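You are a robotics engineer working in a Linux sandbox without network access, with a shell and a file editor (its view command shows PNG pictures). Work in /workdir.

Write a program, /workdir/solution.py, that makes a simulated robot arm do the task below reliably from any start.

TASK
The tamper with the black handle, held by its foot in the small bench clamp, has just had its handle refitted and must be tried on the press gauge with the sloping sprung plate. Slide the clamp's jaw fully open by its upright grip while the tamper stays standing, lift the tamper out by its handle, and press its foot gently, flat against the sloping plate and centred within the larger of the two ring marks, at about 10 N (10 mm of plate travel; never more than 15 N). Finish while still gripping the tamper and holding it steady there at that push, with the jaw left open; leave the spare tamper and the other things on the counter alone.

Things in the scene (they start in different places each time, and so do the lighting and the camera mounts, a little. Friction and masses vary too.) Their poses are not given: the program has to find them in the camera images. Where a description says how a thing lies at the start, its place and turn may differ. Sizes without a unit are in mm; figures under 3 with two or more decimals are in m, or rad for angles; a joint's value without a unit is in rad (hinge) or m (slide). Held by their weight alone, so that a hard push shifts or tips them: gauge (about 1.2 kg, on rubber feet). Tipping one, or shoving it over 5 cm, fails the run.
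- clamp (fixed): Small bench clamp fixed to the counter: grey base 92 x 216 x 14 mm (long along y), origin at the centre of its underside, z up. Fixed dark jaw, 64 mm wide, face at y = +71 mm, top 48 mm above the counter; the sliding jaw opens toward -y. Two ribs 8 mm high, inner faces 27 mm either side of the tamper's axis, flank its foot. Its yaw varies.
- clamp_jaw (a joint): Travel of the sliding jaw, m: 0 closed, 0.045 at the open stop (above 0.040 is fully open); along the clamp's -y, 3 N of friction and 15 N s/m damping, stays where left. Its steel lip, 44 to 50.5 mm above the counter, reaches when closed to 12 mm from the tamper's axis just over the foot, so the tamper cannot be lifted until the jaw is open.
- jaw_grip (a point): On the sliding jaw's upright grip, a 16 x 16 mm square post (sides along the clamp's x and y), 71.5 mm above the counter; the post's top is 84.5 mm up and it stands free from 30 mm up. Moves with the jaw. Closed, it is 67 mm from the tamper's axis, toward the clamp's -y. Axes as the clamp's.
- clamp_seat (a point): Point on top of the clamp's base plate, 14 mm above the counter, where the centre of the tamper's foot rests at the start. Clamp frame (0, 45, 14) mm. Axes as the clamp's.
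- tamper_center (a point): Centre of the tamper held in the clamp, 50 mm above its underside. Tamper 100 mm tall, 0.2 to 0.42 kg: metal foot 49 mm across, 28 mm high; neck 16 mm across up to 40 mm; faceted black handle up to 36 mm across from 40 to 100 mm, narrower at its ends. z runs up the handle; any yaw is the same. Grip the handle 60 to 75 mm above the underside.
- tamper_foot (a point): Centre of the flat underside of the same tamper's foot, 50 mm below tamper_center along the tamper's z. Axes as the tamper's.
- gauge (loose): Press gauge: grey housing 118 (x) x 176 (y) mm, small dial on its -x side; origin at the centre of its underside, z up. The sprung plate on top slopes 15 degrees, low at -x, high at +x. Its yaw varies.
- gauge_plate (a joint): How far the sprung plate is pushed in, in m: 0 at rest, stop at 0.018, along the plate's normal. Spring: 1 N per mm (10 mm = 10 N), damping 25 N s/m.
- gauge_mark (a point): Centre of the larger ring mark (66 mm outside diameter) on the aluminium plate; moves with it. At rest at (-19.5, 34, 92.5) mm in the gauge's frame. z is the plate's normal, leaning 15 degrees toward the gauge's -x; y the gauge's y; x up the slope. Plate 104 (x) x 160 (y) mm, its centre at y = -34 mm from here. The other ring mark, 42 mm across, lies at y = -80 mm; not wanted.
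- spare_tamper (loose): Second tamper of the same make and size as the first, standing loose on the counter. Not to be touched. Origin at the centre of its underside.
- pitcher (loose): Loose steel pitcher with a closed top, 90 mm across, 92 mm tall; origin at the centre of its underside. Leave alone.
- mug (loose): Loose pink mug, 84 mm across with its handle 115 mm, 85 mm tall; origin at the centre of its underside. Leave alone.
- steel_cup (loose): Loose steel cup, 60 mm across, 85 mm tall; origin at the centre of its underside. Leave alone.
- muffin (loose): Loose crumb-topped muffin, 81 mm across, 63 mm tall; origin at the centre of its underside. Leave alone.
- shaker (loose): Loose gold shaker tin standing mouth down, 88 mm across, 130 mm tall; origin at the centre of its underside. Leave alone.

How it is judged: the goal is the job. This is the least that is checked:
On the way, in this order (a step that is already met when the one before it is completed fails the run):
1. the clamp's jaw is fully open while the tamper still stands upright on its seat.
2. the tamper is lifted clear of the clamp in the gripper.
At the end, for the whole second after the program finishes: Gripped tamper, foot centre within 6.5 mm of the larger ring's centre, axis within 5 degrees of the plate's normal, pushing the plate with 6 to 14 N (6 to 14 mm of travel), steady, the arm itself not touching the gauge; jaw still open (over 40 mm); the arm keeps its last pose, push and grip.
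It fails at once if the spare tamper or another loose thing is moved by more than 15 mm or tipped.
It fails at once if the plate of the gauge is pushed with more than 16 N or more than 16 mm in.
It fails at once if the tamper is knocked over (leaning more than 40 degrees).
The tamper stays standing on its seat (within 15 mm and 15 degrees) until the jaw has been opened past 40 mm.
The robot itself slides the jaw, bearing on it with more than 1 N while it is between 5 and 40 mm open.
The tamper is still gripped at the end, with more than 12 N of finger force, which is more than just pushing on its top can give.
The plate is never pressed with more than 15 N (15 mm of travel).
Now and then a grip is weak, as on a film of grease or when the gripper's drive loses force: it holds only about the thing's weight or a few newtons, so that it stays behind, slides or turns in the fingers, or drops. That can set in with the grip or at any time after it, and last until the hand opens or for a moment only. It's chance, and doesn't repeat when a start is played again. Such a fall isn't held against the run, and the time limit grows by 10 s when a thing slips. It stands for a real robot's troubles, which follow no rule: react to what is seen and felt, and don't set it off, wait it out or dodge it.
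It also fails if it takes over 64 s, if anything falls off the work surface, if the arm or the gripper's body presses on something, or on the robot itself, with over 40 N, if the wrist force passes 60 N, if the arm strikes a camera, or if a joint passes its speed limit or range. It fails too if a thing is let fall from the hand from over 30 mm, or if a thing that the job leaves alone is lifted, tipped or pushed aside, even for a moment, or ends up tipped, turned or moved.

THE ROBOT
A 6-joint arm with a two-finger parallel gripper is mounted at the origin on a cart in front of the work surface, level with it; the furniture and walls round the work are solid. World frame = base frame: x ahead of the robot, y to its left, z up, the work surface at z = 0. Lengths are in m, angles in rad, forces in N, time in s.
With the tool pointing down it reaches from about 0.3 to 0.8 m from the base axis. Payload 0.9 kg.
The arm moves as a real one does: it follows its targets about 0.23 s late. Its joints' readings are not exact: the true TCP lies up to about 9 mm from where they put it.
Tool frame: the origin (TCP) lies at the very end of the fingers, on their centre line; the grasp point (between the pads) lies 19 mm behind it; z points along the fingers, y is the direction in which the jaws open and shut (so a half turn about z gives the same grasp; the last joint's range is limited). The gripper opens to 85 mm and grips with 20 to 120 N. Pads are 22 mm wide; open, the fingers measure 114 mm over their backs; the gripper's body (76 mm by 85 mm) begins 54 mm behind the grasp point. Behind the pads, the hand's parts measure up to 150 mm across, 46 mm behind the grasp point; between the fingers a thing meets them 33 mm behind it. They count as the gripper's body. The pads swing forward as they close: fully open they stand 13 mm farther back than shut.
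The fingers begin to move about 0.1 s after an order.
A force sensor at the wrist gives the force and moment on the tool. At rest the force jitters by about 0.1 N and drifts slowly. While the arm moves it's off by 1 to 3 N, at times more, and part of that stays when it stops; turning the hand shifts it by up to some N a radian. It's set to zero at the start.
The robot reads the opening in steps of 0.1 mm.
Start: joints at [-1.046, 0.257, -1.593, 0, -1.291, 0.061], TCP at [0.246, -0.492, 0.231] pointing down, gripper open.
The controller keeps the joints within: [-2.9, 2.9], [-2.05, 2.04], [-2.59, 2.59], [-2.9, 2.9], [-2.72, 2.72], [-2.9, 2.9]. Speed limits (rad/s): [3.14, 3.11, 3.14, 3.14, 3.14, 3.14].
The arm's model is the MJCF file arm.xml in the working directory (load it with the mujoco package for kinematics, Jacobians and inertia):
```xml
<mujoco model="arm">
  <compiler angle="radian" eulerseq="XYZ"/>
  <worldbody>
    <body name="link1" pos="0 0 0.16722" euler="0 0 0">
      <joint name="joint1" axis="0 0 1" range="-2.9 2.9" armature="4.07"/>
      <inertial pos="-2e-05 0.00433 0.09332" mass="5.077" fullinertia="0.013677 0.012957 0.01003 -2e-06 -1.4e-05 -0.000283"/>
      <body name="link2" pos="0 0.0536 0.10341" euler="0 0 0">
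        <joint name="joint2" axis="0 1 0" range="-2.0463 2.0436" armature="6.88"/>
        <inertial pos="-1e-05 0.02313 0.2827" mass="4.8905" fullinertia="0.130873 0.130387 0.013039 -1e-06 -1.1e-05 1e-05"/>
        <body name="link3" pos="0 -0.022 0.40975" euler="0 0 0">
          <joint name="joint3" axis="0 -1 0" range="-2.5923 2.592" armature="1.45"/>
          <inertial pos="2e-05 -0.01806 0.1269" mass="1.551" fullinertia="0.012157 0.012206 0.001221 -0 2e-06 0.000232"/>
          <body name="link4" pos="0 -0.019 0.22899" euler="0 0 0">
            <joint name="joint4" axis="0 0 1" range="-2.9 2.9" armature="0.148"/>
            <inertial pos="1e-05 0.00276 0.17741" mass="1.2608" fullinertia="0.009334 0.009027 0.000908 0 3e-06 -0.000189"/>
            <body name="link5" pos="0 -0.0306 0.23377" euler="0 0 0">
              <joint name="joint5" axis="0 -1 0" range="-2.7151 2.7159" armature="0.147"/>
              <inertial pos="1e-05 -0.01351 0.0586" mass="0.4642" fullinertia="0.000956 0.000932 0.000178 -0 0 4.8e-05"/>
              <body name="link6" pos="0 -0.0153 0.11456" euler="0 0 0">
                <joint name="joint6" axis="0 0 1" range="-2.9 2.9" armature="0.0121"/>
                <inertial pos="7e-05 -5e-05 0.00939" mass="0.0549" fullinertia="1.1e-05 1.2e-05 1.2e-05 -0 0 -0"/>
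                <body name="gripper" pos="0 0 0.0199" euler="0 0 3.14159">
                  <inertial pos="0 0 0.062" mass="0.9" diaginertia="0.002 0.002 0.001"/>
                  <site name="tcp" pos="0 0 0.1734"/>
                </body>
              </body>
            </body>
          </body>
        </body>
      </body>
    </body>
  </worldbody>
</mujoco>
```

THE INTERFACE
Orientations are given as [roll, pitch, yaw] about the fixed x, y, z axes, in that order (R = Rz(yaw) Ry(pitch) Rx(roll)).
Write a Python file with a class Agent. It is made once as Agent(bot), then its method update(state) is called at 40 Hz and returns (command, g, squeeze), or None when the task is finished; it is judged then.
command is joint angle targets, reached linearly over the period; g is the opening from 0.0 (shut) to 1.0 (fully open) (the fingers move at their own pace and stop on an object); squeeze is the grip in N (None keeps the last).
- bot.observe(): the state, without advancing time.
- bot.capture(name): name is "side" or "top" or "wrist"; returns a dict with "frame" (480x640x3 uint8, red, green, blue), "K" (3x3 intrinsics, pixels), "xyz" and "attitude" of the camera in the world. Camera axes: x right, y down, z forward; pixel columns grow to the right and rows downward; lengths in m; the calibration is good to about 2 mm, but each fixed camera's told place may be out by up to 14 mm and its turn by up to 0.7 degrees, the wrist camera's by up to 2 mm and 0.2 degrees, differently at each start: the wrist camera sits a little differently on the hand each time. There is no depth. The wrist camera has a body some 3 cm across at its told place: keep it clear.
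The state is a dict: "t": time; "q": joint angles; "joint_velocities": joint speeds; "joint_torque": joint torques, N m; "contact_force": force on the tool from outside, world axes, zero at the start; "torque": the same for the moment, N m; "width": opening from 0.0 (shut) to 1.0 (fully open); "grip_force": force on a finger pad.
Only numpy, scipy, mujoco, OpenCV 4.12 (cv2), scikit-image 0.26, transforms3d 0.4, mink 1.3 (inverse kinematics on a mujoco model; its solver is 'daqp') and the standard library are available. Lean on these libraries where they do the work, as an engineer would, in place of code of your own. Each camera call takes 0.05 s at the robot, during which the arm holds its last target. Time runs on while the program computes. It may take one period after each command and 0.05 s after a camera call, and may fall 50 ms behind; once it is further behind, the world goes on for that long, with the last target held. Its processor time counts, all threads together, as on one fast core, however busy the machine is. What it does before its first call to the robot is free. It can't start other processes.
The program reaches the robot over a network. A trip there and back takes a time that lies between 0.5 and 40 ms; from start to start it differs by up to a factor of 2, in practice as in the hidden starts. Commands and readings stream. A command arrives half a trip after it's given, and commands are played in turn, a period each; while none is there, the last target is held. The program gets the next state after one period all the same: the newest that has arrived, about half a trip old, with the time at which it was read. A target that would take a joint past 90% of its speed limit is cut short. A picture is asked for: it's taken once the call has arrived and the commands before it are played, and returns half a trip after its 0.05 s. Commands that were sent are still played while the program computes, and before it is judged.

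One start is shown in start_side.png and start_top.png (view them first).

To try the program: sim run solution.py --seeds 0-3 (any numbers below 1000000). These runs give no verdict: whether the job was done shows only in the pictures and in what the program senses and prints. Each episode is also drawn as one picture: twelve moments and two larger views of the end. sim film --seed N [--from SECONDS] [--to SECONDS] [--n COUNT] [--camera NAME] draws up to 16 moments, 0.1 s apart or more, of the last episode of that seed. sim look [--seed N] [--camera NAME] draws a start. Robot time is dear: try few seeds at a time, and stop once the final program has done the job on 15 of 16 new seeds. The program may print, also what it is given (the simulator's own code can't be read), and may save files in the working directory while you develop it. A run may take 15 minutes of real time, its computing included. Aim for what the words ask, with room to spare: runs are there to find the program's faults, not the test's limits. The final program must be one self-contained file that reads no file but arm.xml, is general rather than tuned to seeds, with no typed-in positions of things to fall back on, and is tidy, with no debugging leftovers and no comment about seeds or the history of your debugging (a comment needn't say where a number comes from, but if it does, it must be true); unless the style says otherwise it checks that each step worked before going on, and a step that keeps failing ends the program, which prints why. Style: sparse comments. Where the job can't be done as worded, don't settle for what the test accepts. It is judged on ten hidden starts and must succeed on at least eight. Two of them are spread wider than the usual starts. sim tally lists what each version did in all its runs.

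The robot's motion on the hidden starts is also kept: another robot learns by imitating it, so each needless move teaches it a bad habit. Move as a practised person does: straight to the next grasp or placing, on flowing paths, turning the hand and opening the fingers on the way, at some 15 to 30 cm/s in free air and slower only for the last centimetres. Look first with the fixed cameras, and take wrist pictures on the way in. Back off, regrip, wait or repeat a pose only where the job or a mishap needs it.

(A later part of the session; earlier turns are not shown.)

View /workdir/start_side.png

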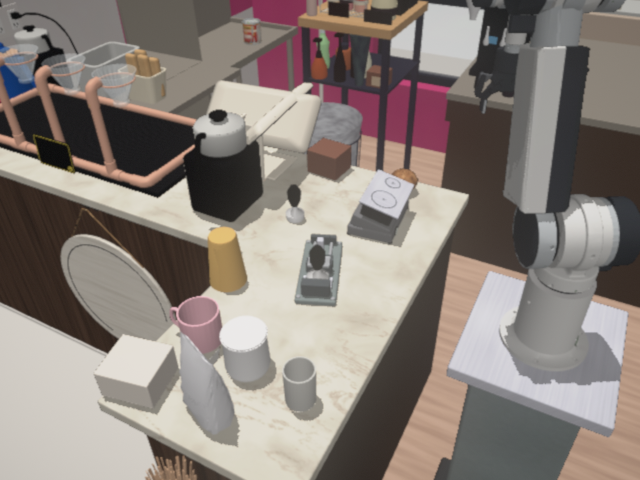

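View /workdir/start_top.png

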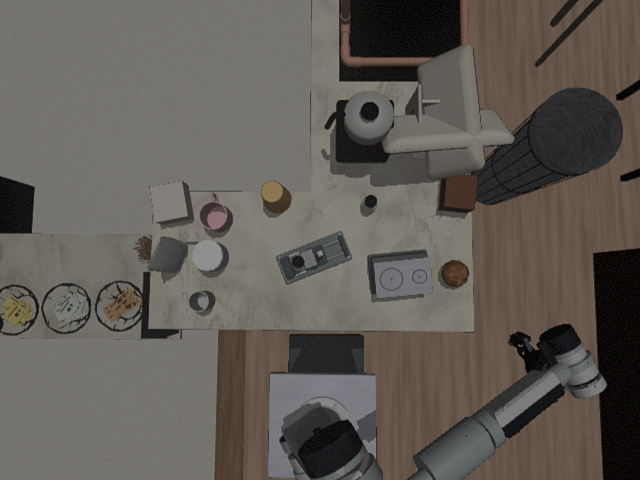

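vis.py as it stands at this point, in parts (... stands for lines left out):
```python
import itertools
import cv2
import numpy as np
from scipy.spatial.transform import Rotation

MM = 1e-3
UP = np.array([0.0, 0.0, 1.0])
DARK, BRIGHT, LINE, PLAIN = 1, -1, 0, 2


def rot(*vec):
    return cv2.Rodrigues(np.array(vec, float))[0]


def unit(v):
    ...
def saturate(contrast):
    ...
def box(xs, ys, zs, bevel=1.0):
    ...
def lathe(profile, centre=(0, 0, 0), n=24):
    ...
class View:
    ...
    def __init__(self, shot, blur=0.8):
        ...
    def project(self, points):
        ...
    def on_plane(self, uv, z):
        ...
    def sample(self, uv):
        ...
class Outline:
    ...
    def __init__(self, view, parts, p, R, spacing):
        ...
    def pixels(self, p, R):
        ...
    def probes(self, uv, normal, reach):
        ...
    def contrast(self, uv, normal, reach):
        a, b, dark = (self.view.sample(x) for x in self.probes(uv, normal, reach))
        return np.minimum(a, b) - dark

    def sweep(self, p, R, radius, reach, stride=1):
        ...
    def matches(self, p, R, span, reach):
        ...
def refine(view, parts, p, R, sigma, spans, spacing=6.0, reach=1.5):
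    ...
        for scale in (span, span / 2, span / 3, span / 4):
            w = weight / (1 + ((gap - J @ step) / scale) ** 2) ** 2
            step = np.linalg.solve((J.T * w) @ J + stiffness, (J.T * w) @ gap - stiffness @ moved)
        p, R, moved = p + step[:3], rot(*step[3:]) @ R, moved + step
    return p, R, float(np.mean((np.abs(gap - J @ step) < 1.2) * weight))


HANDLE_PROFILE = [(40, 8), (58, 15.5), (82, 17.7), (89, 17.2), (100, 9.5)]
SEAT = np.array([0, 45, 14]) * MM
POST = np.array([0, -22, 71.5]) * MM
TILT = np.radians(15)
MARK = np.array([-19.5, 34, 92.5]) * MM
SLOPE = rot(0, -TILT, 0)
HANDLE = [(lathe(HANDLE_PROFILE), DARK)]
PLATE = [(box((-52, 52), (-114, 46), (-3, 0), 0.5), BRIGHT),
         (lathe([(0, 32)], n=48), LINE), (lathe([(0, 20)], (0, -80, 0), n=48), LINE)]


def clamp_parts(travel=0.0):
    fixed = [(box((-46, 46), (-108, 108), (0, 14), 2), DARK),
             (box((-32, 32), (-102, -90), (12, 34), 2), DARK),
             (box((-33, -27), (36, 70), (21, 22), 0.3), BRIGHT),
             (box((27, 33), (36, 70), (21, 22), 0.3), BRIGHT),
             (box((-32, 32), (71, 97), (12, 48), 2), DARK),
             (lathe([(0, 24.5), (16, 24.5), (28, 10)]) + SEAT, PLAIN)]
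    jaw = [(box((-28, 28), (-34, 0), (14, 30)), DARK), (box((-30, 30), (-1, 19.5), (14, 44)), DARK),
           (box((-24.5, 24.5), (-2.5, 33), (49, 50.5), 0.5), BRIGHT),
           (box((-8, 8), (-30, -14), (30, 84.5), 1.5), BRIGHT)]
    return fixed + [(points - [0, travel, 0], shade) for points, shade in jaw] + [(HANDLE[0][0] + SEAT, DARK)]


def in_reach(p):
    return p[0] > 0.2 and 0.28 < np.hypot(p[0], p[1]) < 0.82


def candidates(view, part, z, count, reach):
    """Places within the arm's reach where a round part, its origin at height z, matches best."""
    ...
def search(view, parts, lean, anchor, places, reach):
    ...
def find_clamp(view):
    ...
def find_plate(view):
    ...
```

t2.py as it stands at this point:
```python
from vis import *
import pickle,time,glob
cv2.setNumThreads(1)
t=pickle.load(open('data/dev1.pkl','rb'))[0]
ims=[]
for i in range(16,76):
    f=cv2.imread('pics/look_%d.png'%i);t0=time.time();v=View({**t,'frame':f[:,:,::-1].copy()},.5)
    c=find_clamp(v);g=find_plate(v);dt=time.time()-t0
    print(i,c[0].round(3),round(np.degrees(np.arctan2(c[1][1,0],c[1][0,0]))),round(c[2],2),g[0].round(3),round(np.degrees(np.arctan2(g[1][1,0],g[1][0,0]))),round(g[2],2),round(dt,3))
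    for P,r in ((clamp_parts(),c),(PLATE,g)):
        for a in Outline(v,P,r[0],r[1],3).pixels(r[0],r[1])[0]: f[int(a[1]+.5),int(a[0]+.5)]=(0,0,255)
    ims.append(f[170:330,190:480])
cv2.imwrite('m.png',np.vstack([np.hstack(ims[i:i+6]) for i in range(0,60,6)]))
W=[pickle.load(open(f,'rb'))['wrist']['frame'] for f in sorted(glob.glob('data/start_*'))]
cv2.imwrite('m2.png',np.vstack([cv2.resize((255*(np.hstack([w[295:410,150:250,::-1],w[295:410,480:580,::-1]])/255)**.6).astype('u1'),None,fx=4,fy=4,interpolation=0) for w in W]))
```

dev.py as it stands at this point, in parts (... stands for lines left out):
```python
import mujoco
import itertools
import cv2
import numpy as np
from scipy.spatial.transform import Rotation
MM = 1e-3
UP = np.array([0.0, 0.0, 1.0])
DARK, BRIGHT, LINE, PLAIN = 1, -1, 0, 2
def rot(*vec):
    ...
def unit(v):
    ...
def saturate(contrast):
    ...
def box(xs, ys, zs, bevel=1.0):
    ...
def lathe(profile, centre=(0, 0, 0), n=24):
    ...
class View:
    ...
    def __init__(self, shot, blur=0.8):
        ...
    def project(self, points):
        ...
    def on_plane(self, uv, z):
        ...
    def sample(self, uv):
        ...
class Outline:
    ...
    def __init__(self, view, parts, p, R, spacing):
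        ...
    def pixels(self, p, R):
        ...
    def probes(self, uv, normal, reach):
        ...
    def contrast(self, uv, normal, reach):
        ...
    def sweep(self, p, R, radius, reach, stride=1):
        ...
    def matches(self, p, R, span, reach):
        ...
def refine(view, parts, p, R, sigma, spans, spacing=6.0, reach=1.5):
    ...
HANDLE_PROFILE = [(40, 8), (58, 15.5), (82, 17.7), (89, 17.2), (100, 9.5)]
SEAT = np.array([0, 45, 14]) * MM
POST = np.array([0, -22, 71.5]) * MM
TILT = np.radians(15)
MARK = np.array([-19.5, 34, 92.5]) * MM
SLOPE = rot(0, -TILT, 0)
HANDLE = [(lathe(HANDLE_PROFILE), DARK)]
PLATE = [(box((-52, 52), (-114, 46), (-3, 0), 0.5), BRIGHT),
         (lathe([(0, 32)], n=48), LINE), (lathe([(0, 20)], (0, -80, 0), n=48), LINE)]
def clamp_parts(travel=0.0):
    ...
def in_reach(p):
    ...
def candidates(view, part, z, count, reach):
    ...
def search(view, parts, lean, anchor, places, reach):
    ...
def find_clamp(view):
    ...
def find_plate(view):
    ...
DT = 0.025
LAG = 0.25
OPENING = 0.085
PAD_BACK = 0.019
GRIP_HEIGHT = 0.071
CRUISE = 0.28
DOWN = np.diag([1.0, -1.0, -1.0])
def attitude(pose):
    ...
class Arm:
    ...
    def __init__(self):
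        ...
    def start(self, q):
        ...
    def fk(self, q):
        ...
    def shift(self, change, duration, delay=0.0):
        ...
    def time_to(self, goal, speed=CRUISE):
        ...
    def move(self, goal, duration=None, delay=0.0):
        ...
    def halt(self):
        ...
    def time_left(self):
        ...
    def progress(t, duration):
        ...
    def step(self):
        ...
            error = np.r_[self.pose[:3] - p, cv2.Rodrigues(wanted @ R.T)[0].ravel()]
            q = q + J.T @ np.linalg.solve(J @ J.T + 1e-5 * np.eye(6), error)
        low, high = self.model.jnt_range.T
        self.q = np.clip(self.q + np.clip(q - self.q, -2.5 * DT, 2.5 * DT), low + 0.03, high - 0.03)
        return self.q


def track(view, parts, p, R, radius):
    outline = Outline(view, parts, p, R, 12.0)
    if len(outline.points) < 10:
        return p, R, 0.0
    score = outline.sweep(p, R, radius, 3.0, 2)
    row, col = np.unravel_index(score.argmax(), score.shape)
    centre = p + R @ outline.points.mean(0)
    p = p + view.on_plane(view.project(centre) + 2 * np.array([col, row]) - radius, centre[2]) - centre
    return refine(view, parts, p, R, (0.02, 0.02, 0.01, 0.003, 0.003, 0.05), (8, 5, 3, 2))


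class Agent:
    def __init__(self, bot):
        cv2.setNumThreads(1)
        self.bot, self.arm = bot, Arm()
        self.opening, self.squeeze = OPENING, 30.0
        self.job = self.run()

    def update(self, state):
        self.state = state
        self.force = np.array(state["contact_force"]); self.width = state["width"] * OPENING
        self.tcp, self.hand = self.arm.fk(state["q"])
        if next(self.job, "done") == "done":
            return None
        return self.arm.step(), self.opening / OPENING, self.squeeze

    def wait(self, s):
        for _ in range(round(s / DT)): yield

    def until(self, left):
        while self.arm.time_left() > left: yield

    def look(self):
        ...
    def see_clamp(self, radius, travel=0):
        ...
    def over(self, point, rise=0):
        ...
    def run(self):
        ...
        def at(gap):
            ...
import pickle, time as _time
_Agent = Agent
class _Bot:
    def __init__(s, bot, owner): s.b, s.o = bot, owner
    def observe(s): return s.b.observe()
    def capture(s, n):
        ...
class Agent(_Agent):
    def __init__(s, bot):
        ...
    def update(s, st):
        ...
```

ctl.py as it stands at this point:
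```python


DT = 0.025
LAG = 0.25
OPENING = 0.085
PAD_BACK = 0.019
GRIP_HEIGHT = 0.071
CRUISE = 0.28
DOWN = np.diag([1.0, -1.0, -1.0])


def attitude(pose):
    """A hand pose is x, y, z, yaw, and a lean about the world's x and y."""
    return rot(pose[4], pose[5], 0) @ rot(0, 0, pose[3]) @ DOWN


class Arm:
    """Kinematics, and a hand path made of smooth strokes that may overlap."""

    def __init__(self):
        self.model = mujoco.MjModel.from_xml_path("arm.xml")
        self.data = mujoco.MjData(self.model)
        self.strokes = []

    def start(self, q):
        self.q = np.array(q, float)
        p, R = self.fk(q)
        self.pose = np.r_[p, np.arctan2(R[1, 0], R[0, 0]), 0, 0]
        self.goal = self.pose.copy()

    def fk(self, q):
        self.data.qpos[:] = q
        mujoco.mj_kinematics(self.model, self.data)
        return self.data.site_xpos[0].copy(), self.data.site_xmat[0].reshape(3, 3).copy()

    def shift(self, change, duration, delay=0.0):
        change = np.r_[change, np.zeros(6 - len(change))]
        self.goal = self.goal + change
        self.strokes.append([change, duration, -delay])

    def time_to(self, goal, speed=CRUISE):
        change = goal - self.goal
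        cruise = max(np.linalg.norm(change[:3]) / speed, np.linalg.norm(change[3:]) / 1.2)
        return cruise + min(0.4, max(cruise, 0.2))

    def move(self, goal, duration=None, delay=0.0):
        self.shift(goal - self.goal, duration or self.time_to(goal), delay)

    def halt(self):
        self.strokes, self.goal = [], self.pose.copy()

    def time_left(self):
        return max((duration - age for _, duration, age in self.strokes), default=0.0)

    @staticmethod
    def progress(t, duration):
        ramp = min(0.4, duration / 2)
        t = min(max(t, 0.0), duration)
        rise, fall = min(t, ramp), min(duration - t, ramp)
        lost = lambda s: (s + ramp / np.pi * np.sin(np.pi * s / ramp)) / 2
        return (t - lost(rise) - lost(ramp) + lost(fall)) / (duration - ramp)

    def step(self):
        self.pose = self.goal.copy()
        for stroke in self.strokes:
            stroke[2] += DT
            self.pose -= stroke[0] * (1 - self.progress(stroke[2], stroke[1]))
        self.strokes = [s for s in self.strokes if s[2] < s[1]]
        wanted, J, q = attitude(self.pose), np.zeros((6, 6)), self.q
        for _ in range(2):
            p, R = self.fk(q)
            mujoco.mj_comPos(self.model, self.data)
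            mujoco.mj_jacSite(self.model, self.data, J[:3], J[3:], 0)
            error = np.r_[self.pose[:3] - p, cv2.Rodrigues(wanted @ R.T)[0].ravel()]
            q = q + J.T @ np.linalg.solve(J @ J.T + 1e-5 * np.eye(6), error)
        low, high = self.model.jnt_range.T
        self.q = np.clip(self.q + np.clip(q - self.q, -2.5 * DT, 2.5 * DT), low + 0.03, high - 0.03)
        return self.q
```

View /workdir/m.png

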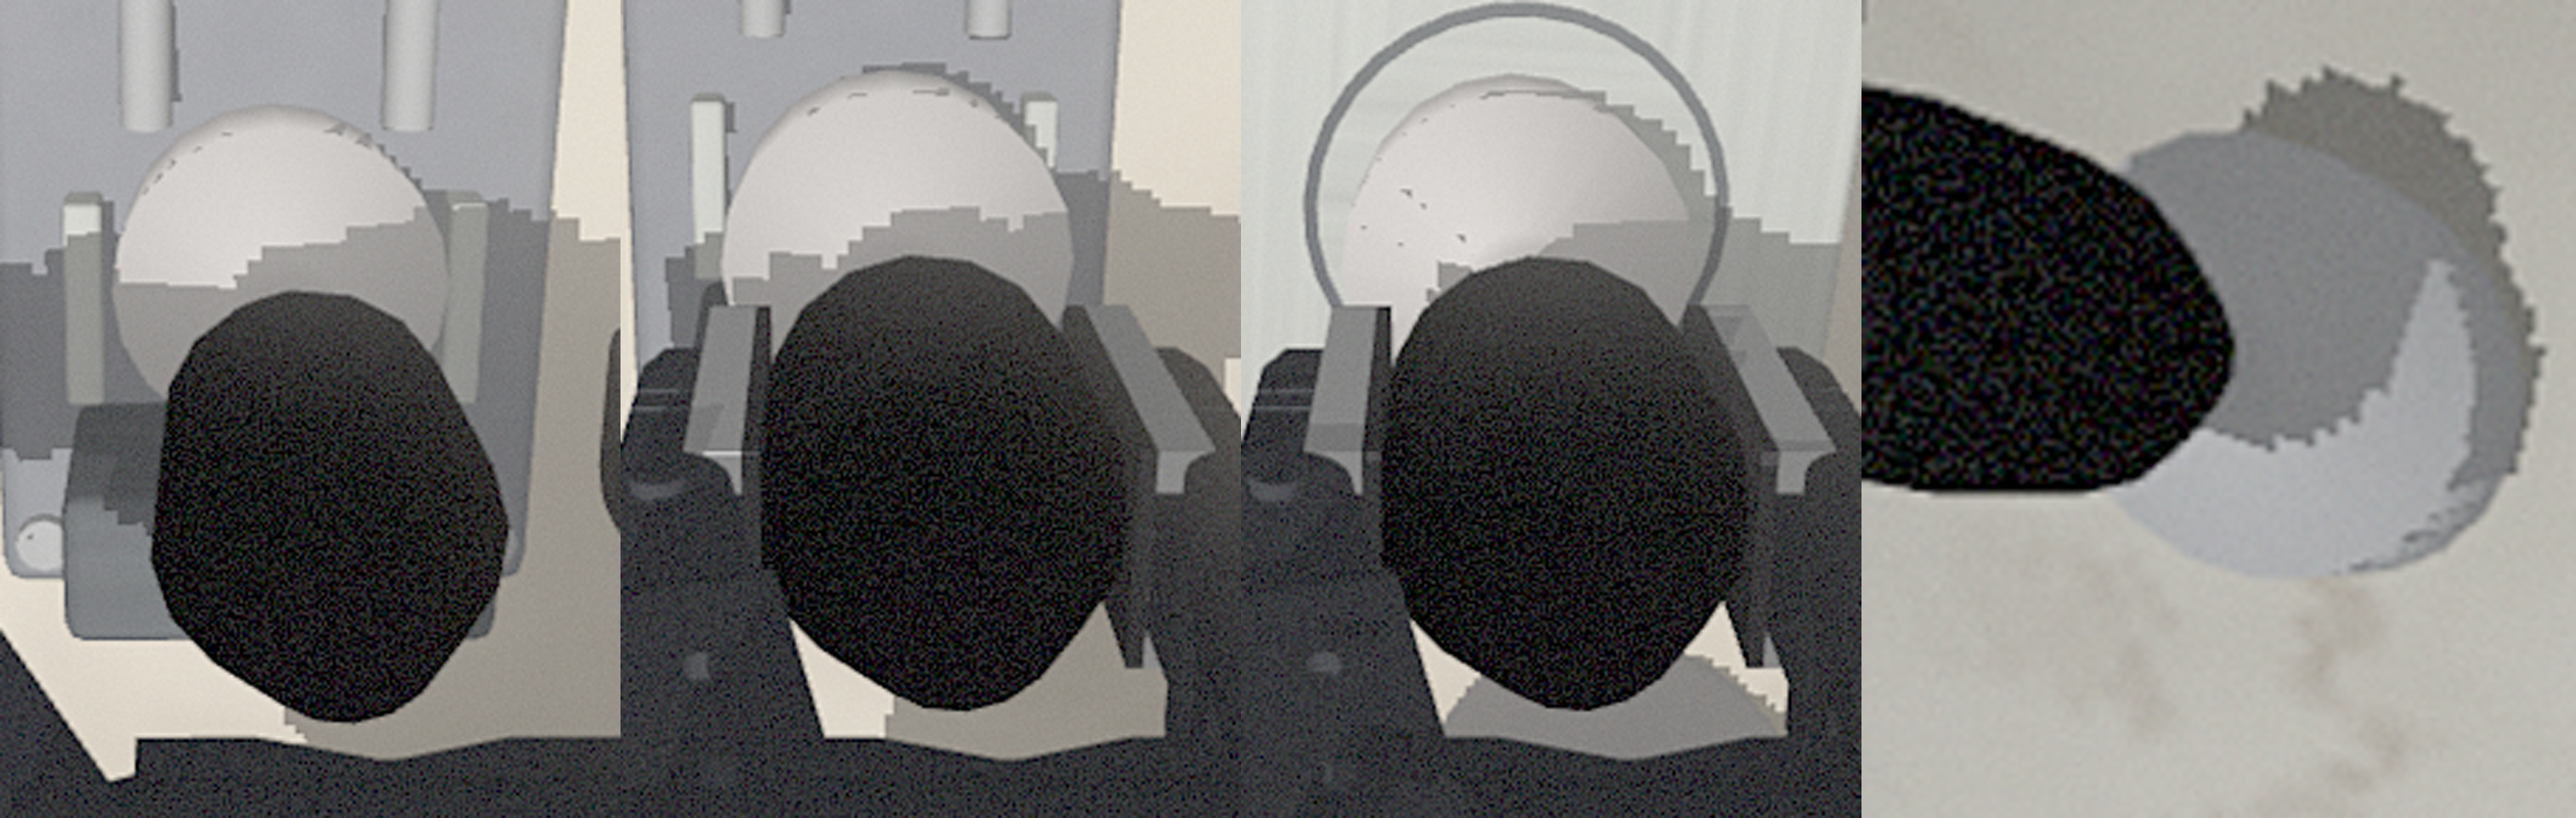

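```bash
cd /workdir; python - <<'E'
s=open('vis.py').read()
s=s.replace("DARK, BRIGHT, LINE, PLAIN = 1, -1, 0, 2","DARK, BRIGHT, EITHER, LINE, PLAIN = range(5)")
s=s.replace("        return np.minimum(a, b) - dark\n","        contrast = np.minimum(a, b) - dark\n        return np.where(self.shade == EITHER, 0.7 * np.abs(contrast), contrast)\n")
open('vis.py','w').write(s)
E
cat > prof.py <<'E'
from vis import *
import pickle,glob,mujoco
exec(open('ctl.py').read())
np.set_printoptions(suppress=True,precision=2)
t,s,pics,l=pickle.load(open('data/dev1.pkl','rb'))
P2,log=pickle.load(open(sorted(glob.glob('data/run_*'))[0],'rb'))
S=[]
for c,p,yaw,tr in [(pics[i][0],(.537,.037 if i<9 else .033,.004),-.08,0) for i in (3,4,7,8,9)]+[(P2[i][1],(.426,-.223,.003),-.026,tr) for i,tr in ((2,0),(6,.045),(7,.045))]:
    v=View(c);v.hidden[305:,:265]=255;v.hidden[305:,460:]=255;v.hidden[436:]=255
    if c is P2[7][1]: v.hidden[290:]=255
    p,R,q=refine(v,clamp_parts(tr)[:-1]+[(clamp_parts()[-1][0],PLAIN)],np.array(p),rot(0,-.01,yaw),[.02,.02,.01,.005,.005,.1],(8,4,3,2));print(p*1e3,q);S.append((v,p+R@SEAT,R))
S=S[:-1]
H=np.array([(40,8),(50,12.),(60,15.5),(72,17),(82,17.6),(90,16.5),(96,13),(100,8)]);F=np.array([(0,24.5),(10,24.5),(20,19),(28,8)])
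def cost(H):
    c=0
    for v,p,R in S:
        o=Outline(v,[(lathe(H),DARK)],p,R,2.);uv,nn,gap,w=o.matches(p,R,4,1.5);c+=np.mean(w*np.exp(-(gap/2)**2))
    return c/len(S)
for it in range(4):
    for k in range(len(H)):
        def var(d): A=H.copy();A[k,1]+=d;return A
        H=var(max((cost(var(d))-1e-4*abs(d),d) for d in (-1,-.5,-.25,0,.25,.5,1))[1])
    print(H.tolist(),cost(H))
arm=Arm()
Tc=np.array([0.06492,-0.01288,-0.14271]);Rc=np.array([[0,-.9647,-.2632],[1,0,0.0004],[-.0004,-.2632,.9647]])
ims=[]
for i in (7,8,9,10,11,12):
    v=View(P2[i][1]);v.hidden[290:395,:312]=255;v.hidden[290:395,418:]=255;v.hidden[395:,:322]=255;v.hidden[395:,412:]=255;v.hidden[434:]=255
    Rt=v.R@Rc.T;pt=v.p-Rt@Tc
    parts=[(lathe(F),EITHER),(lathe(H),DARK)]
    p,R,q=refine(v,parts,pt+Rt@[0,0,.054],Rt@DOWN,[.01,.01,.01,.02,.02,.02],(10,6,4,3),4.)
    print(i,(p-pt)@Rt*1e3,np.degrees(R[:,2]@Rt),q)
    im=cv2.resize((255*(P2[i][1]['frame'][:,:,::-1]/255.)**.6).astype(np.uint8),None,fx=2,fy=2);o=Outline(v,parts,p,R,3.);uv,n=o.pixels(p,R)
    for a in uv: cv2.circle(im,tuple(np.round(a*2+.5).astype(int)),1,(0,0,255))
    ims.append(im[380:920,540:900])
cv2.imwrite('m.png',np.hstack(ims))
E
python prof.py
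```

View /workdir/m.png

```text
[537.31  37.48   4.08] 0.8350275158882141
[537.27  37.52   3.96] 0.8634796142578125
[537.19  37.78   4.21] 0.8165996074676514
[536.39  36.35   4.12] 0.8082253932952881
[536.39  32.49   4.27] 0.8264914751052856
[ 425.96 -223.3     3.56] 0.7293384671211243
[ 426.61 -222.66    2.85] 0.8757929801940918
[ 426.67 -222.51    2.93] 0.914161205291748
[[40.0, 8.0], [50.0, 12.25], [60.0, 16.0], [72.0, 17.0], [82.0, 17.85], [90.0, 16.75], [96.0, 12.75], [100.0, 8.0]] 0.7383562025321945
[[40.0, 8.0], [50.0, 12.0], [60.0, 16.0], [72.0, 17.0], [82.0, 17.6], [90.0, 16.75], [96.0, 12.75], [100.0, 8.0]] 0.7417147986062698
[[40.0, 8.0], [50.0, 11.75], [60.0, 16.0], [72.0, 17.0], [82.0, 17.6], [90.0, 16.75], [96.0, 12.75], [100.0, 8.0]] 0.7417911007641053
[[40.0, 8.0], [50.0, 11.75], [60.0, 16.0], [72.0, 17.0], [82.0, 17.6], [90.0, 16.75], [96.0, 12.75], [100.0, 8.0]] 0.7417911007641053
7 [-2.97 -0.65 52.26] [  2.     0.03 -57.26] 0.6495279669761658
8 [-0.92  1.07 54.7 ] [ -0.52  -1.28 -57.27] 0.5925105214118958
9 [-1.75 -0.84 53.08] [  0.73   0.19 -57.29] 0.66936194896698
10 [-1.36 -0.4  53.75] [  0.18  -0.12 -57.29] 0.5859606862068176
11 [-1.69 -1.1  52.96] [  0.73   0.41 -57.29] 0.6062614321708679
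12 [-2.3  -0.31 53.57] [  0.92  -0.21 -57.28] 0.6282585859298706
```

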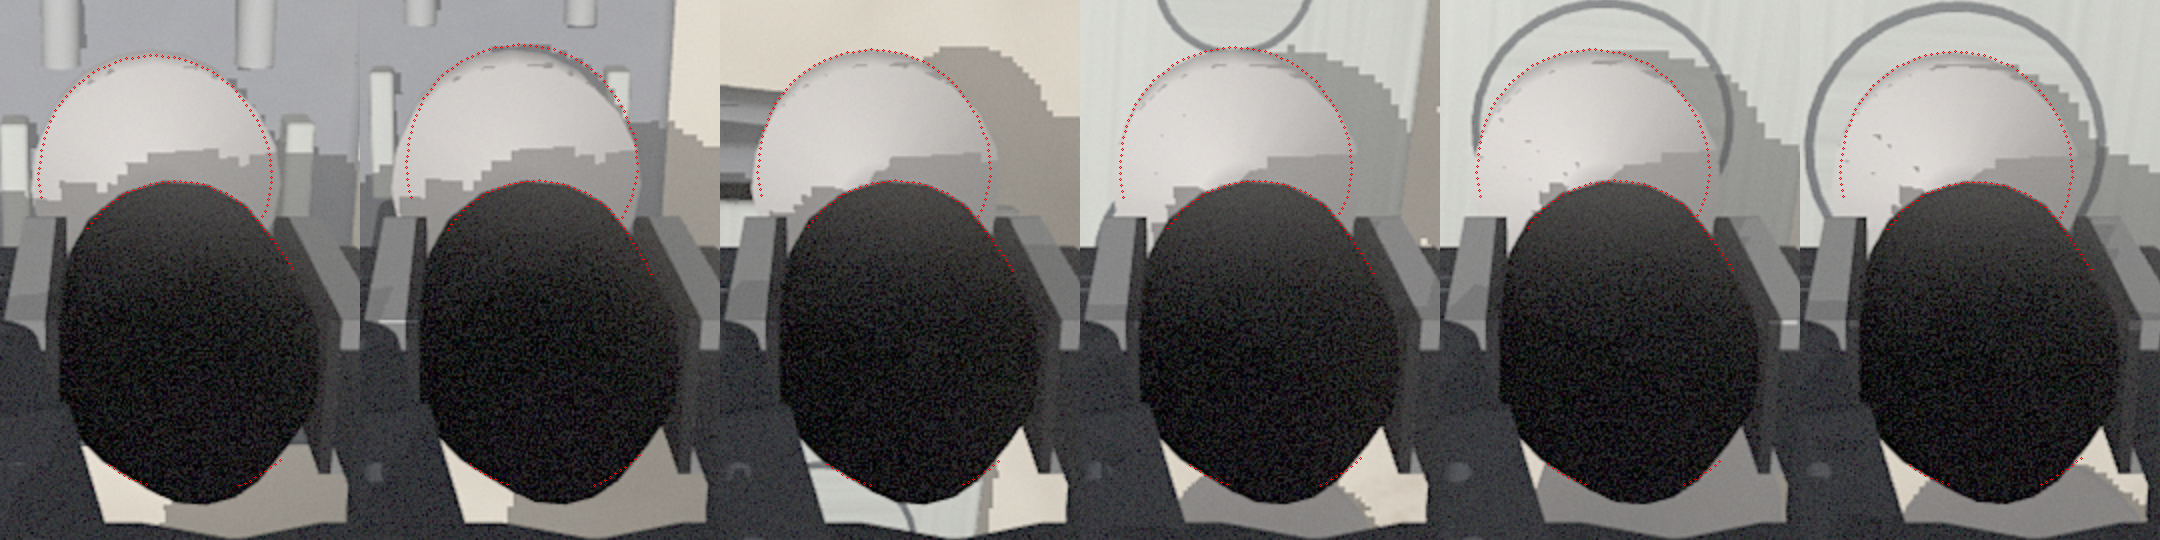

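```bash
cd /workdir; python - <<'E'
s=open('vis.py').read()
s=s.replace("HANDLE_PROFILE = [(40, 8), (58, 15.5), (82, 17.7), (89, 17.2), (100, 9.5)]\n","")
s=s.replace("HANDLE = [(lathe(HANDLE_PROFILE), DARK)]","""FOOT = lathe([(0, 24.5), (16, 24.5), (28, 8)])
HANDLE = lathe([(40, 8), (60, 16), (82, 17.6), (90, 16.7), (96, 12.7), (100, 8)])
TAMPER = [(FOOT, EITHER), (HANDLE, DARK)]""")
s=s.replace("(lathe([(0, 24.5), (16, 24.5), (28, 10)]) + SEAT, PLAIN)]","(FOOT + SEAT, PLAIN)]").replace("HANDLE[0][0] + SEAT","HANDLE + SEAT")
s+='''

def track(view, parts, p, R, radius):
    """Fit a pose that is known to within radius pixels."""
    outline = Outline(view, parts, p, R, 12.0)
    if len(outline.points) < 10:
        return p, R, 0.0
    score = outline.sweep(p, R, radius, 3.0, 2)
    row, col = np.unravel_index(score.argmax(), score.shape)
    centre = p + R @ outline.points.mean(0)
    p = p + view.on_plane(view.project(centre) + 2 * np.array([col, row]) - radius, centre[2]) - centre
    return refine(view, parts, p, R, (0.02, 0.02, 0.01, 0.003, 0.003, 0.05), (8, 4, 2))


def best_offset(view, parts, p, R, direction, offsets):
    """The offset along a direction at which the parts match the picture best."""
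    outline = Outline(view, parts, p, R, 5.0)
    if len(outline.points) < 15:
        return 0.0
    normal = outline.pixels(p, R)[1]
    uv = view.project(p + outline.points @ R.T + offsets[:, None, None] * direction)
    return offsets[saturate(outline.contrast(uv, normal, 2.0)).mean(1).argmax()]


def jaw_travel(view, p, R):
    offsets = np.arange(-2, 47.1, 0.5) * MM
    return JAW_TRAVEL + best_offset(view, JAW, p - JAW_TRAVEL * R[:, 1], R, -R[:, 1], offsets - JAW_TRAVEL)
'''
a=s.index("def clamp_parts");b=s.index("def in_reach")
s=s[:a].rstrip()+'''
FRAME = [(box((-46, 46), (-108, 108), (0, 14), 2), DARK),
         (box((-32, 32), (-102, -90), (12, 34), 2), DARK),
         (box((-33, -27), (36, 70), (21, 22), 0.3), BRIGHT),
         (box((27, 33), (36, 70), (21, 22), 0.3), BRIGHT),
         (box((-32, 32), (71, 97), (12, 48), 2), DARK)]
JAW = [(box((-28, 28), (-34, 0), (14, 30)), DARK),
       (box((-30, 30), (-1, 19.5), (14, 44)), DARK),
       (box((-24.5, 24.5), (-2.5, 33), (49, 50.5), 0.5), BRIGHT),
       (box((-8, 8), (-30, -14), (30, 84.5), 1.5), BRIGHT)]
JAW_TRAVEL = 0.045


def clamp_parts(travel=0.0):
    jaw = [(points - [0, travel, 0], shade) for points, shade in JAW]
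    return FRAME + [(FOOT + SEAT, PLAIN)] + jaw + [(HANDLE + SEAT, DARK)]


'''+s[b:]
open('vis.py','w').write(s)
E
sed -i 's/GRIP_HEIGHT = 0.071/GRIP_HEIGHT = 0.069/' ctl.py
cat > v2.py <<'E'


class Failure(Exception):
    pass


class Dropped(Exception):
    pass


def lean_of(axis):
    """The turn about a level axis that takes the vertical to the given axis."""
    return unit(np.cross(UP, axis)) * np.arccos(np.clip(axis[2], -1, 1))


class Agent:
    def __init__(self, bot):
        cv2.setNumThreads(1)
        self.bot, self.arm = bot, Arm()
        self.opening, self.squeeze = OPENING, POST_SQUEEZE
        self.forces = collections.deque(maxlen=8)
        self.held = None
        self.job = self.run()

    def update(self, state):
        self.state = state
        self.tcp, self.hand = self.arm.fk(state["q"])
        self.width = state["width"] * OPENING
        self.force = np.array(state["contact_force"], float)
        self.forces.append(self.force)
        try:
            next(self.job)
        except StopIteration:
            return None
        except Failure as reason:
            print("Stopped:", reason)
            return None
        return self.arm.step(), self.opening / OPENING, self.squeeze

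    def run(self):
        self.arm.start(self.state["q"])
        self.survey()
        yield from self.approach_clamp()
        yield from self.open_jaw()
        on_plate = False
        for _ in range(6):
            try:
                yield from self.grip_tamper()
                if not (yield from self.lift(on_plate)):
                    yield from self.set_down()
                    continue
                yield from self.carry()
                on_plate = True
                if (yield from self.press()):
                    return
                yield from self.set_down()
            except Dropped:
                print("The tamper slipped out of the fingers.")
                on_plate = False
                yield from self.retrieve()
        raise Failure("the tamper keeps slipping")

    # Waiting and feeling

    def tick(self):
        yield
        if self.held is not None and self.width < self.held_width - 0.006:
            raise Dropped

    def wait(self, seconds):
        for _ in range(round(seconds / DT)):
            yield from self.tick()

    def follow(self, time_left=0.0):
        """Follow the path until time_left remains; an obstacle ends the job."""
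        rest = self.mean_force()
        while self.arm.time_left() > time_left:
            yield from self.tick()
            if np.linalg.norm(self.force - rest) > 30:
                yield from self.recoil(self.force - rest)
                raise Failure("the hand ran into something")

    def recoil(self, push):
        self.arm.halt()
        self.arm.shift(self.tcp + 0.004 * unit(push) - self.arm.goal[:3], 0.1)
        yield from self.wait(0.4)

    def arrive(self, tolerance):
        yield from self.follow()
        for _ in range(20):
            if np.linalg.norm(self.tcp - self.arm.goal[:3]) < tolerance:
                break
            yield from self.tick()

    def mean_force(self):
        return np.mean(self.forces, axis=0)

    def give_way(self, rest, axes):
        """Let the hand yield to the forces along the axes (columns)."""
        push = (self.force - rest) @ axes
        self.arm.shift(axes @ (push - push.clip(-2, 2)).clip(-25, 25) * COMPLIANCE * DT, DT)

    def close(self, squeeze):
        rest, steady = self.mean_force(), 0
        self.opening, self.squeeze = 0.0, squeeze
        for step in range(60):
            before = self.width
            yield
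            self.give_way(rest, np.eye(3))
            steady = steady + 1 if step > 8 and abs(self.width - before) < 0.15 * MM else 0
            if steady >= 3:
                break
        return rest

    def release(self, opening):
        self.held, self.opening = None, opening
        for _ in range(40):
            yield
            if self.width > opening - 0.012:
                break

    def weak(self):
        return self.state["grip_force"] < 0.4 * TAMPER_SQUEEZE

    # Looking

    def look(self):
        view = View(self.bot.capture("wrist"))
        view.hand = view.R @ CAMERA_TURN.T
        view.tcp = view.p - view.hand @ CAMERA_PLACE
        gap = max(int(self.width * 1700) - 8, 0)
        view.hidden[290:, :365 - gap] = view.hidden[290:, 365 + gap:] = view.hidden[438:] = 255
        return view

    def survey(self):
        for _ in range(3):
            view = View(self.bot.capture("top"), 0.5)
            clamp, plate = find_clamp(view), find_plate(view)
            if clamp[2] > 0.55 and plate[2] > 0.45:
                self.clamp, self.plate = clamp[:2], plate[:2]
                return
        raise Failure("the clamp and the gauge were not both found")

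    def see_clamp(self, view, radius):
        p, R, quality = track(view, clamp_parts(self.travel), *self.clamp, radius)
        LOG('clamp', p*1e3, Rotation.from_matrix(R).as_rotvec()*57.3, quality)
        if quality > 0.45:
            self.clamp = p, R
        return quality > 0.45

    def see_plate(self, view, radius, depth=0.0):
        p, R = self.plate
        foot = [(points @ self.held[1].T + self.held[0]) @ view.hand.T + view.tcp for points, _ in TAMPER]
        parts = PLATE + [((points - p + depth * R[:, 2]) @ R, PLAIN) for points in foot]
        fit = track(view, parts, p - depth * R[:, 2], R, radius)
        LOG('plate', (fit[0]-p)@R*1e3, fit[1][:,2]@R*57.3, fit[2])
        return fit[:2] if fit[2] > 0.4 else None

    def see_tamper(self, view, p, R, offsets, turn):
        p = p + R[:, 2] * best_offset(view, TAMPER[1:], p, R, R[:, 2], offsets)
        parts = TAMPER if turn > 0.01 else TAMPER[1:]
        return refine(view, parts, p, R, (0.004, 0.004, 0.004, turn, turn, turn), (10, 6, 3), 4.0)

    def still_held(self, view):
        """Update the tamper's pose in the hand; false if it has slid or turned."""
        p, R = view.tcp + view.hand @ self.held[0], view.hand @ self.held[1]
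        offsets = np.arange(-35, 10) * MM
        seen, turned, quality = self.see_tamper(view, p, R, offsets, 1e-4)
        LOG('held', (seen-view.tcp)@view.hand*1e3, (seen-p)@view.hand*1e3, quality)
        firm = np.linalg.norm(seen - p) < 0.0045 and quality > 0.45
        if not firm:
            seen, turned, quality = self.see_tamper(view, p, R, offsets, 0.1)
            LOG('held free', (seen-view.tcp)@view.hand*1e3, turned[:,2]@view.hand*57.3, quality)
            self.squeeze = FULL_SQUEEZE
        if quality > 0.35:
            self.held = (seen - view.tcp) @ view.hand, view.hand.T @ turned
        return firm and not self.weak()

    # Hand poses

    def yaw_along(self, direction, place):
        """The yaw nearest the present one that puts the pads parallel to direction, within the wrist's range."""
        now = self.arm.goal[3]
        yaw = now + (np.arctan2(direction[1], direction[0]) - now + np.pi / 2) % np.pi - np.pi / 2
        wrist = np.arctan2(place[1], place[0]) - yaw
        return yaw + np.pi * np.sign(wrist) * (abs(wrist) > 2.8)

    def over_post(self, rise=0.0):
        p, R = self.clamp
        place = p + R @ (POST - [0, self.travel, PAD_BACK - rise])
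        return np.r_[place, self.yaw_along(R[:, 1], place), 0, 0]

    def around_handle(self, rise=0.0):
        p, R = self.tamper
        return np.r_[p + R[:, 2] * (GRIP_HEIGHT - PAD_BACK + rise), self.arm.goal[3], lean_of(R[:, 2])[:2]]

    def placing(self, p, normal, yaw):
        """The hand pose that stands the held tamper at p, along normal."""
        foot, axis = self.held[0], self.held[1][:, 2]
        pose = np.r_[p, yaw, lean_of(normal)[:2]]
        for _ in range(4):
            pose[4:] += np.cross(attitude(pose) @ axis, normal)[:2]
        pose[:3] -= attitude(pose) @ foot
        return pose

    def over_mark(self, gap):
        p, R = self.plate
        bearing = np.arctan2(p[1], p[0])
        now = self.arm.goal[3]
        yaw = now + (np.arctan2(R[1, 1], R[0, 1]) - now + np.pi / 2) % np.pi - np.pi / 2
        return self.placing(p + gap * R[:, 2], R[:, 2], np.clip(yaw, bearing - 2.6, bearing + 2.6))

    # The steps

    def approach_clamp(self):
        self.travel = 0.0
        rough = self.clamp[0]
        self.arm.move(self.over_post(0.1))
        yield from self.follow(0.2)
        for _ in range(3):
            if self.see_clamp(self.look(), 70):
                break
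            yield from self.arrive(0.003)
        else:
            raise Failure("the wrist camera does not see the clamp")
        # The top camera's error is much the same at the gauge.
        self.plate = self.plate[0] + self.clamp[0] - rough, self.plate[1]
        self.arm.move(self.over_post(0.1), 0.45)
        self.arm.shift(-0.1 * UP, 0.85)
        yield from self.follow(0.5)
        self.see_clamp(self.look(), 10)

    def open_jaw(self):
        for _ in range(4):
            self.opening = 0.045
            self.arm.move(self.over_post(), max(0.4, self.arm.time_to(self.over_post(), 0.15)))
            yield from self.arrive(0.004)
            reached_stop = yield from self.slide_jaw()
            yield from self.release(0.066 if reached_stop else 0.045)
            if reached_stop:
                self.travel = JAW_TRAVEL
                self.tamper = self.clamp[0] + self.clamp[1] @ SEAT, self.clamp[1]
                # The open fingers pass either side of the handle.
                self.arm.move(self.around_handle(0.014), 0.85)
                self.arm.shift(0.012 * UP, 0.35)
                self.arm.shift(-0.026 * UP, 0.5, 0.45)
                yield from self.follow(0.4)
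            else:
                self.arm.shift(0.045 * UP, 0.5)
                yield from self.arrive(0.01)
            view = self.look()
            self.clamp = refine(view, FRAME, *self.clamp, (0.002, 0.002, 0.002, 1e-3, 1e-3, 0.01), (4, 2))[:2]
            self.travel = jaw_travel(view, *self.clamp)
            LOG('travel', self.travel*1e3, reached_stop)
            if self.travel > 0.0425:
                self.see_clamp(view, 4)
                self.tamper = self.clamp[0] + self.clamp[1] @ SEAT, self.clamp[1]
                self.rest_place = self.tamper[0] - 0.003 * self.clamp[1][:, 1], UP
                if not reached_stop:
                    yield from self.release(0.066)
                    self.arm.move(self.around_handle(0.02))
                    yield from self.follow(0.2)
                return
            print(f"The jaw is only {self.travel / MM:.0f} mm open; gripping it again.")
            self.arm.move(self.over_post(0.035))
            yield from self.follow(0.15)
        raise Failure("the jaw does not open")

    def slide_jaw(self):
        rest = yield from self.close(POST_SQUEEZE)
        if not 0.012 < self.width < 0.021:
            return False
        R = self.clamp[1]
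        back, start, way = -R[:, 1], self.tcp, JAW_TRAVEL - self.travel
        self.arm.shift((way + 0.002) * back, 0.4 + way / 0.09)
        for _ in range(70):
            yield
            self.give_way(rest, R[:, ::2])
            moved, drag = (self.tcp - start) @ back, (rest - self.force) @ back
            if self.width < 0.012 or drag > 25 or (drag > 8 and moved > way - 0.002) or moved > way + 0.0015:
                break
            if self.arm.time_left() == 0 and moved > way - 0.001:
                self.arm.shift(0.004 * DT * back, DT)
        LOG('slide', moved*1e3, drag)
        self.arm.halt()
        self.arm.shift(min((self.tcp - self.arm.goal[:3]) @ back, 0) * back, 0.15)
        return self.width > 0.012 and moved > way - 0.003

    def grip_tamper(self):
        for _ in range(3):
            self.arm.move(self.around_handle(), max(0.35, self.arm.time_to(self.around_handle(), 0.15)))
            yield from self.arrive(0.004)
            yield from self.close(TAMPER_SQUEEZE)
            LOG('grip', self.width*1e3, self.state['grip_force'])
            if not 0.029 < self.width < 0.04:
                raise Dropped
            if not self.weak():
                p, R = self.tamper
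                self.held_width = self.width
                self.held = (p - self.tcp) @ self.hand * [1, 0, 1], self.hand.T @ R
                return
            print("The grip is weak; gripping again.")
            yield from self.release(0.056)
        raise Failure("the fingers do not grip")

    def lift(self, on_plate):
        """Raise the tamper a little and see that it has come along."""
        place, normal = self.rest_place
        aside = place - self.tamper[0]
        height = 0.016 if on_plate else 0.03
        self.arm.shift(height * normal + (0 if on_plate else aside), 0.55)
        yield from self.wait(0.5)
        if not self.still_held(self.look()):
            return False
        if not on_plate:
            self.arm.shift((max(CARRY_HEIGHT - place[2] - height, 0)) * UP, 0.7)
            yield from self.follow(0.33)
            self.arm.move(self.over_mark(0.045))
            yield from self.follow(0.15)
        return True

    def carry(self):
        """Come down to just above the large ring, lining up on the way."""
        self.firm, located = True, False
        for gap, radius in ((0.018, 44), (0.012, 16)):
            for _ in range(3):
                view = self.look()
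                self.firm &= self.still_held(view)
                fit = self.see_plate(view, radius if located else 44)
                if fit is not None:
                    self.plate, located = fit, True
                    break
                yield from self.arrive(0.002)
            else:
                raise Failure("the wrist camera does not see the gauge's rings")
            self.arm.move(self.over_mark(gap), 0.45)
            if gap > 0.012:
                yield from self.follow(0.05)
        self.rest_place = self.plate[0] - 0.003 * self.plate[1][:, 2], self.plate[1][:, 2]

    def depth(self, tcp, hand):
        """How far the foot should be below the unloaded plate."""
        p, R = self.plate
        return (p - tcp - hand @ self.held[0]) @ R[:, 2]

    def press(self):
        if not self.firm:
            return False
        normal = self.plate[1][:, 2]
        ordered, rest, errors = -0.012, self.mean_force(), collections.deque([0.002], maxlen=10)
        speed = 0.0
        for _ in range(160):
            depth = self.depth(self.tcp, self.hand)
            push = (self.force - rest) @ normal
            if push > 3:
                errors.append(push / SPRING - depth)
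            elif depth < -0.005:
                rest = self.mean_force()
            to_go = PUSH / SPRING - np.mean(errors) - ordered
            speed = np.clip(5 * to_go, -0.03, min(0.03, speed + 0.15 * DT))
            ordered += speed * DT
            self.arm.shift(-normal * speed * DT, DT)
            yield from self.tick()
            if self.weak():
                return False
            if abs(to_go) < 0.3 * MM and abs(ordered - depth) < 1.2 * MM:
                break
        for _ in range(4):
            felt = (self.mean_force() - rest) @ normal
            view = self.look()
            if not self.still_held(view):
                return False
            push = (self.force - rest) @ normal
            fit = self.see_plate(view, 8, push / SPRING)
            aside = np.zeros(3)
            if fit is not None:
                push = (push + 2 * SPRING * (self.plate[0] - fit[0]) @ normal) / 3
                aside = fit[0] - view.tcp - view.hand @ self.held[0]
                aside -= (aside @ normal) * normal
            LOG('press', felt, push, aside*1e3)
            if np.linalg.norm(aside) > 0.0045:
                return False
            if abs(push - PUSH) < 1.3:
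                yield from self.wait(0.3)
                LOG('end', (self.mean_force() - rest) @ normal)
                return not self.weak()
            self.arm.shift(np.clip((push - PUSH) / SPRING, -0.004, 0.003) * normal, 0.3)
            yield from self.wait(0.7)
        raise Failure("the push does not settle")

    def set_down(self):
        """Stand the slipping tamper on its support and let go, ready to grip it afresh."""
        print("The tamper is slipping; setting it down to grip it again.")
        place, normal = self.rest_place
        rest = self.mean_force()
        self.arm.halt()
        goal = self.placing(place, normal, self.arm.goal[3])
        self.arm.move(goal, self.arm.time_to(goal, 0.06))
        for _ in range(round((self.arm.time_left() + 0.3) / DT)):
            yield
            if (self.force - rest) @ normal > 8:
                self.arm.halt()
                self.arm.shift(self.tcp - self.arm.goal[:3], 0.1)
                break
        yield from self.release(0.06)
        yield from self.wait(0.15)
        R = rot(*lean_of(normal))
        p, _, quality = self.see_tamper(self.look(), place, R, np.arange(-4, 5) * MM, 1e-4)
        LOG('set down', (p-place)*1e3, quality)
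        if quality < 0.45:
            raise Dropped
        self.tamper = p, R

    def retrieve(self):
        self.arm.halt()
        yield from self.release(OPENING)
        self.arm.shift((0.24 - self.arm.goal[2]) * UP, 0.8)
        yield from self.wait(1.2)
        self.look(); self.bot.capture('side'); self.bot.capture('top')
        raise Failure("dropped")
E
cat >> ctl.py <<'E'


POST_SQUEEZE, TAMPER_SQUEEZE, FULL_SQUEEZE = 25.0, 70.0, 120.0
COMPLIANCE = 0.2e-3
CARRY_HEIGHT = 0.14
SPRING, PUSH = 1000.0, 10.0
CAMERA_PLACE = np.array([0.06492, -0.01288, -0.14271])
CAMERA_TURN = rot(0, -0.2664, 0) @ rot(0, 0, np.pi / 2)
E
cat >> devtail.py <<'E'
np.set_printoptions(suppress=True, precision=2)
_A=[]
_init=Agent.__init__
def _i(s,b): _A.append(s); _init(s,b)
Agent.__init__=_i
def LOG(*a): print('%.2f'%_A[-1].state['t'], *[round(float(x),2) if isinstance(x,(float,np.floating)) else x for x in a])
E
(echo "import mujoco, collections"; cat vis.py ctl.py v2.py devtail.py) > dev.py
python -c "
from dev import *
print([round(float(Arm.progress(t,1.2)),3) for t in np.arange(0,1.21,.1)],CAMERA_TURN.round(4)*100)" && sim run dev.py --seeds 1-2
```

```text
[0.0, 0.006, 0.045, 0.131, 0.25, 0.375, 0.5, 0.625, 0.75, 0.869, 0.955, 0.994, 1.0] [[  0.   -96.47 -26.33]
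 [100.     0.     0.  ]
 [  0.   -26.33  96.47]]
seed 1: ran (13.7 s)
  peaks (forces smoothed over 0.04 s; joint_speed as a share of its limit): {'wrist_N': 20.65, 'joint_speed': 0.31}
  printed:
    /workdir/data/run_1799218174889943437.pkl
    1.42 clamp [ 425.29 -223.11    3.5 ] [-0.08 -0.12 -1.46] 0.75
    1.85 clamp [ 426.09 -223.15    3.31] [-0.1  -0.35 -1.51] 0.79
    4.88 slide 45.13 6.4
    5.83 travel 45.0 True
    5.83 clamp [ 426.25 -222.75    3.14] [-0.22 -0.4  -1.58] 0.73
    7.00 grip 33.36 67.92
    7.50 held [-1.07 -0.55 51.63] [-0.59 -0.55  1.15] 0.88
    9.51 held [-1.05 -0.49 51.54] [ 0.02  0.06 -0.09] 0.88
    9.51 plate [-2.55  7.43 -2.81] [-0.   -0.14 57.3 ] 0.74
    9.99 held [-1.05 -0.49 51.58] [-0.    0.    0.04] 0.9
    9.99 plate [-0.1   0.34  0.49] [-0.02 -0.02 57.3 ] 0.64
    11.22 held [-1.16 -0.47 51.68] [-0.11  0.02  0.1 ] 0.92
    11.22 plate [-0.08 -0.12 -7.42] [-0.01 -0.02 57.3 ] 0.62
    11.22 press 8.19 7.9 [-0.47 -0.75 -0.11]
    11.99 held [-1.18 -0.46 51.7 ] [-0.02  0.    0.02] 0.93
    11.99 plate [-0.04 -0.1  -9.84] [-0.   -0.01 57.3 ] 0.61
    11.99 press 10.73 10.17 [-0.49 -0.72 -0.11]
    12.38 end 10.88
seed 2: ran (13.44 s)
  peaks (forces smoothed over 0.04 s; joint_speed as a share of its limit): {'wrist_N': 21.87, 'joint_speed': 0.35}
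  printed:
    /workdir/data/run_1799218175191584570.pkl
    1.81 clamp [ 439.21 -101.51    2.7 ] [-0.11 -0.01 15.42] 0.82
    2.23 clamp [ 439.53 -102.12    2.49] [-0.15 -0.31 15.43] 0.79
    5.20 slide 45.13 3.18
    6.15 travel 45.0 True
    6.15 clamp [ 439.34 -100.86    2.23] [-0.12 -0.33 15.4 ] 0.84
    7.30 grip 33.36 67.21
    7.80 held [-0.23  1.09 51.58] [0.27 1.09 1.03] 0.82
    9.37 held [-0.22  1.11 51.56] [ 0.    0.02 -0.02] 0.83
    9.37 plate [-1.58  1.34 -4.66] [-0.   -0.07 57.3 ] 0.77
    9.84 held [-0.22  1.11 51.59] [0.01 0.   0.04] 0.85
    9.84 plate [0.02 0.01 0.56] [-0.01  0.04 57.3 ] 0.7
    10.98 held [-0.37  1.13 51.67] [-0.15  0.02  0.07] 0.84
    10.98 plate [ 0.17  0.16 -7.62] [-0.01  0.02 57.3 ] 0.61
    10.98 press 8.35 8.01 [-0.11 -0.58 -0.03]
    11.76 held [-0.29  1.15 51.48] [ 0.07  0.02 -0.19] 0.87
    11.76 plate [ 0.2  0.2 -9.8] [-0.01  0.04 57.3 ] 0.61
    11.76 press 10.95 10.25 [-0.21 -0.42 -0.06]
    12.12 end 11.25
seed 1 drawn, picture: /workdir/pics/film_8_1.png
seed 2 drawn, picture: /workdir/pics/film_8_2.png
2 run
```

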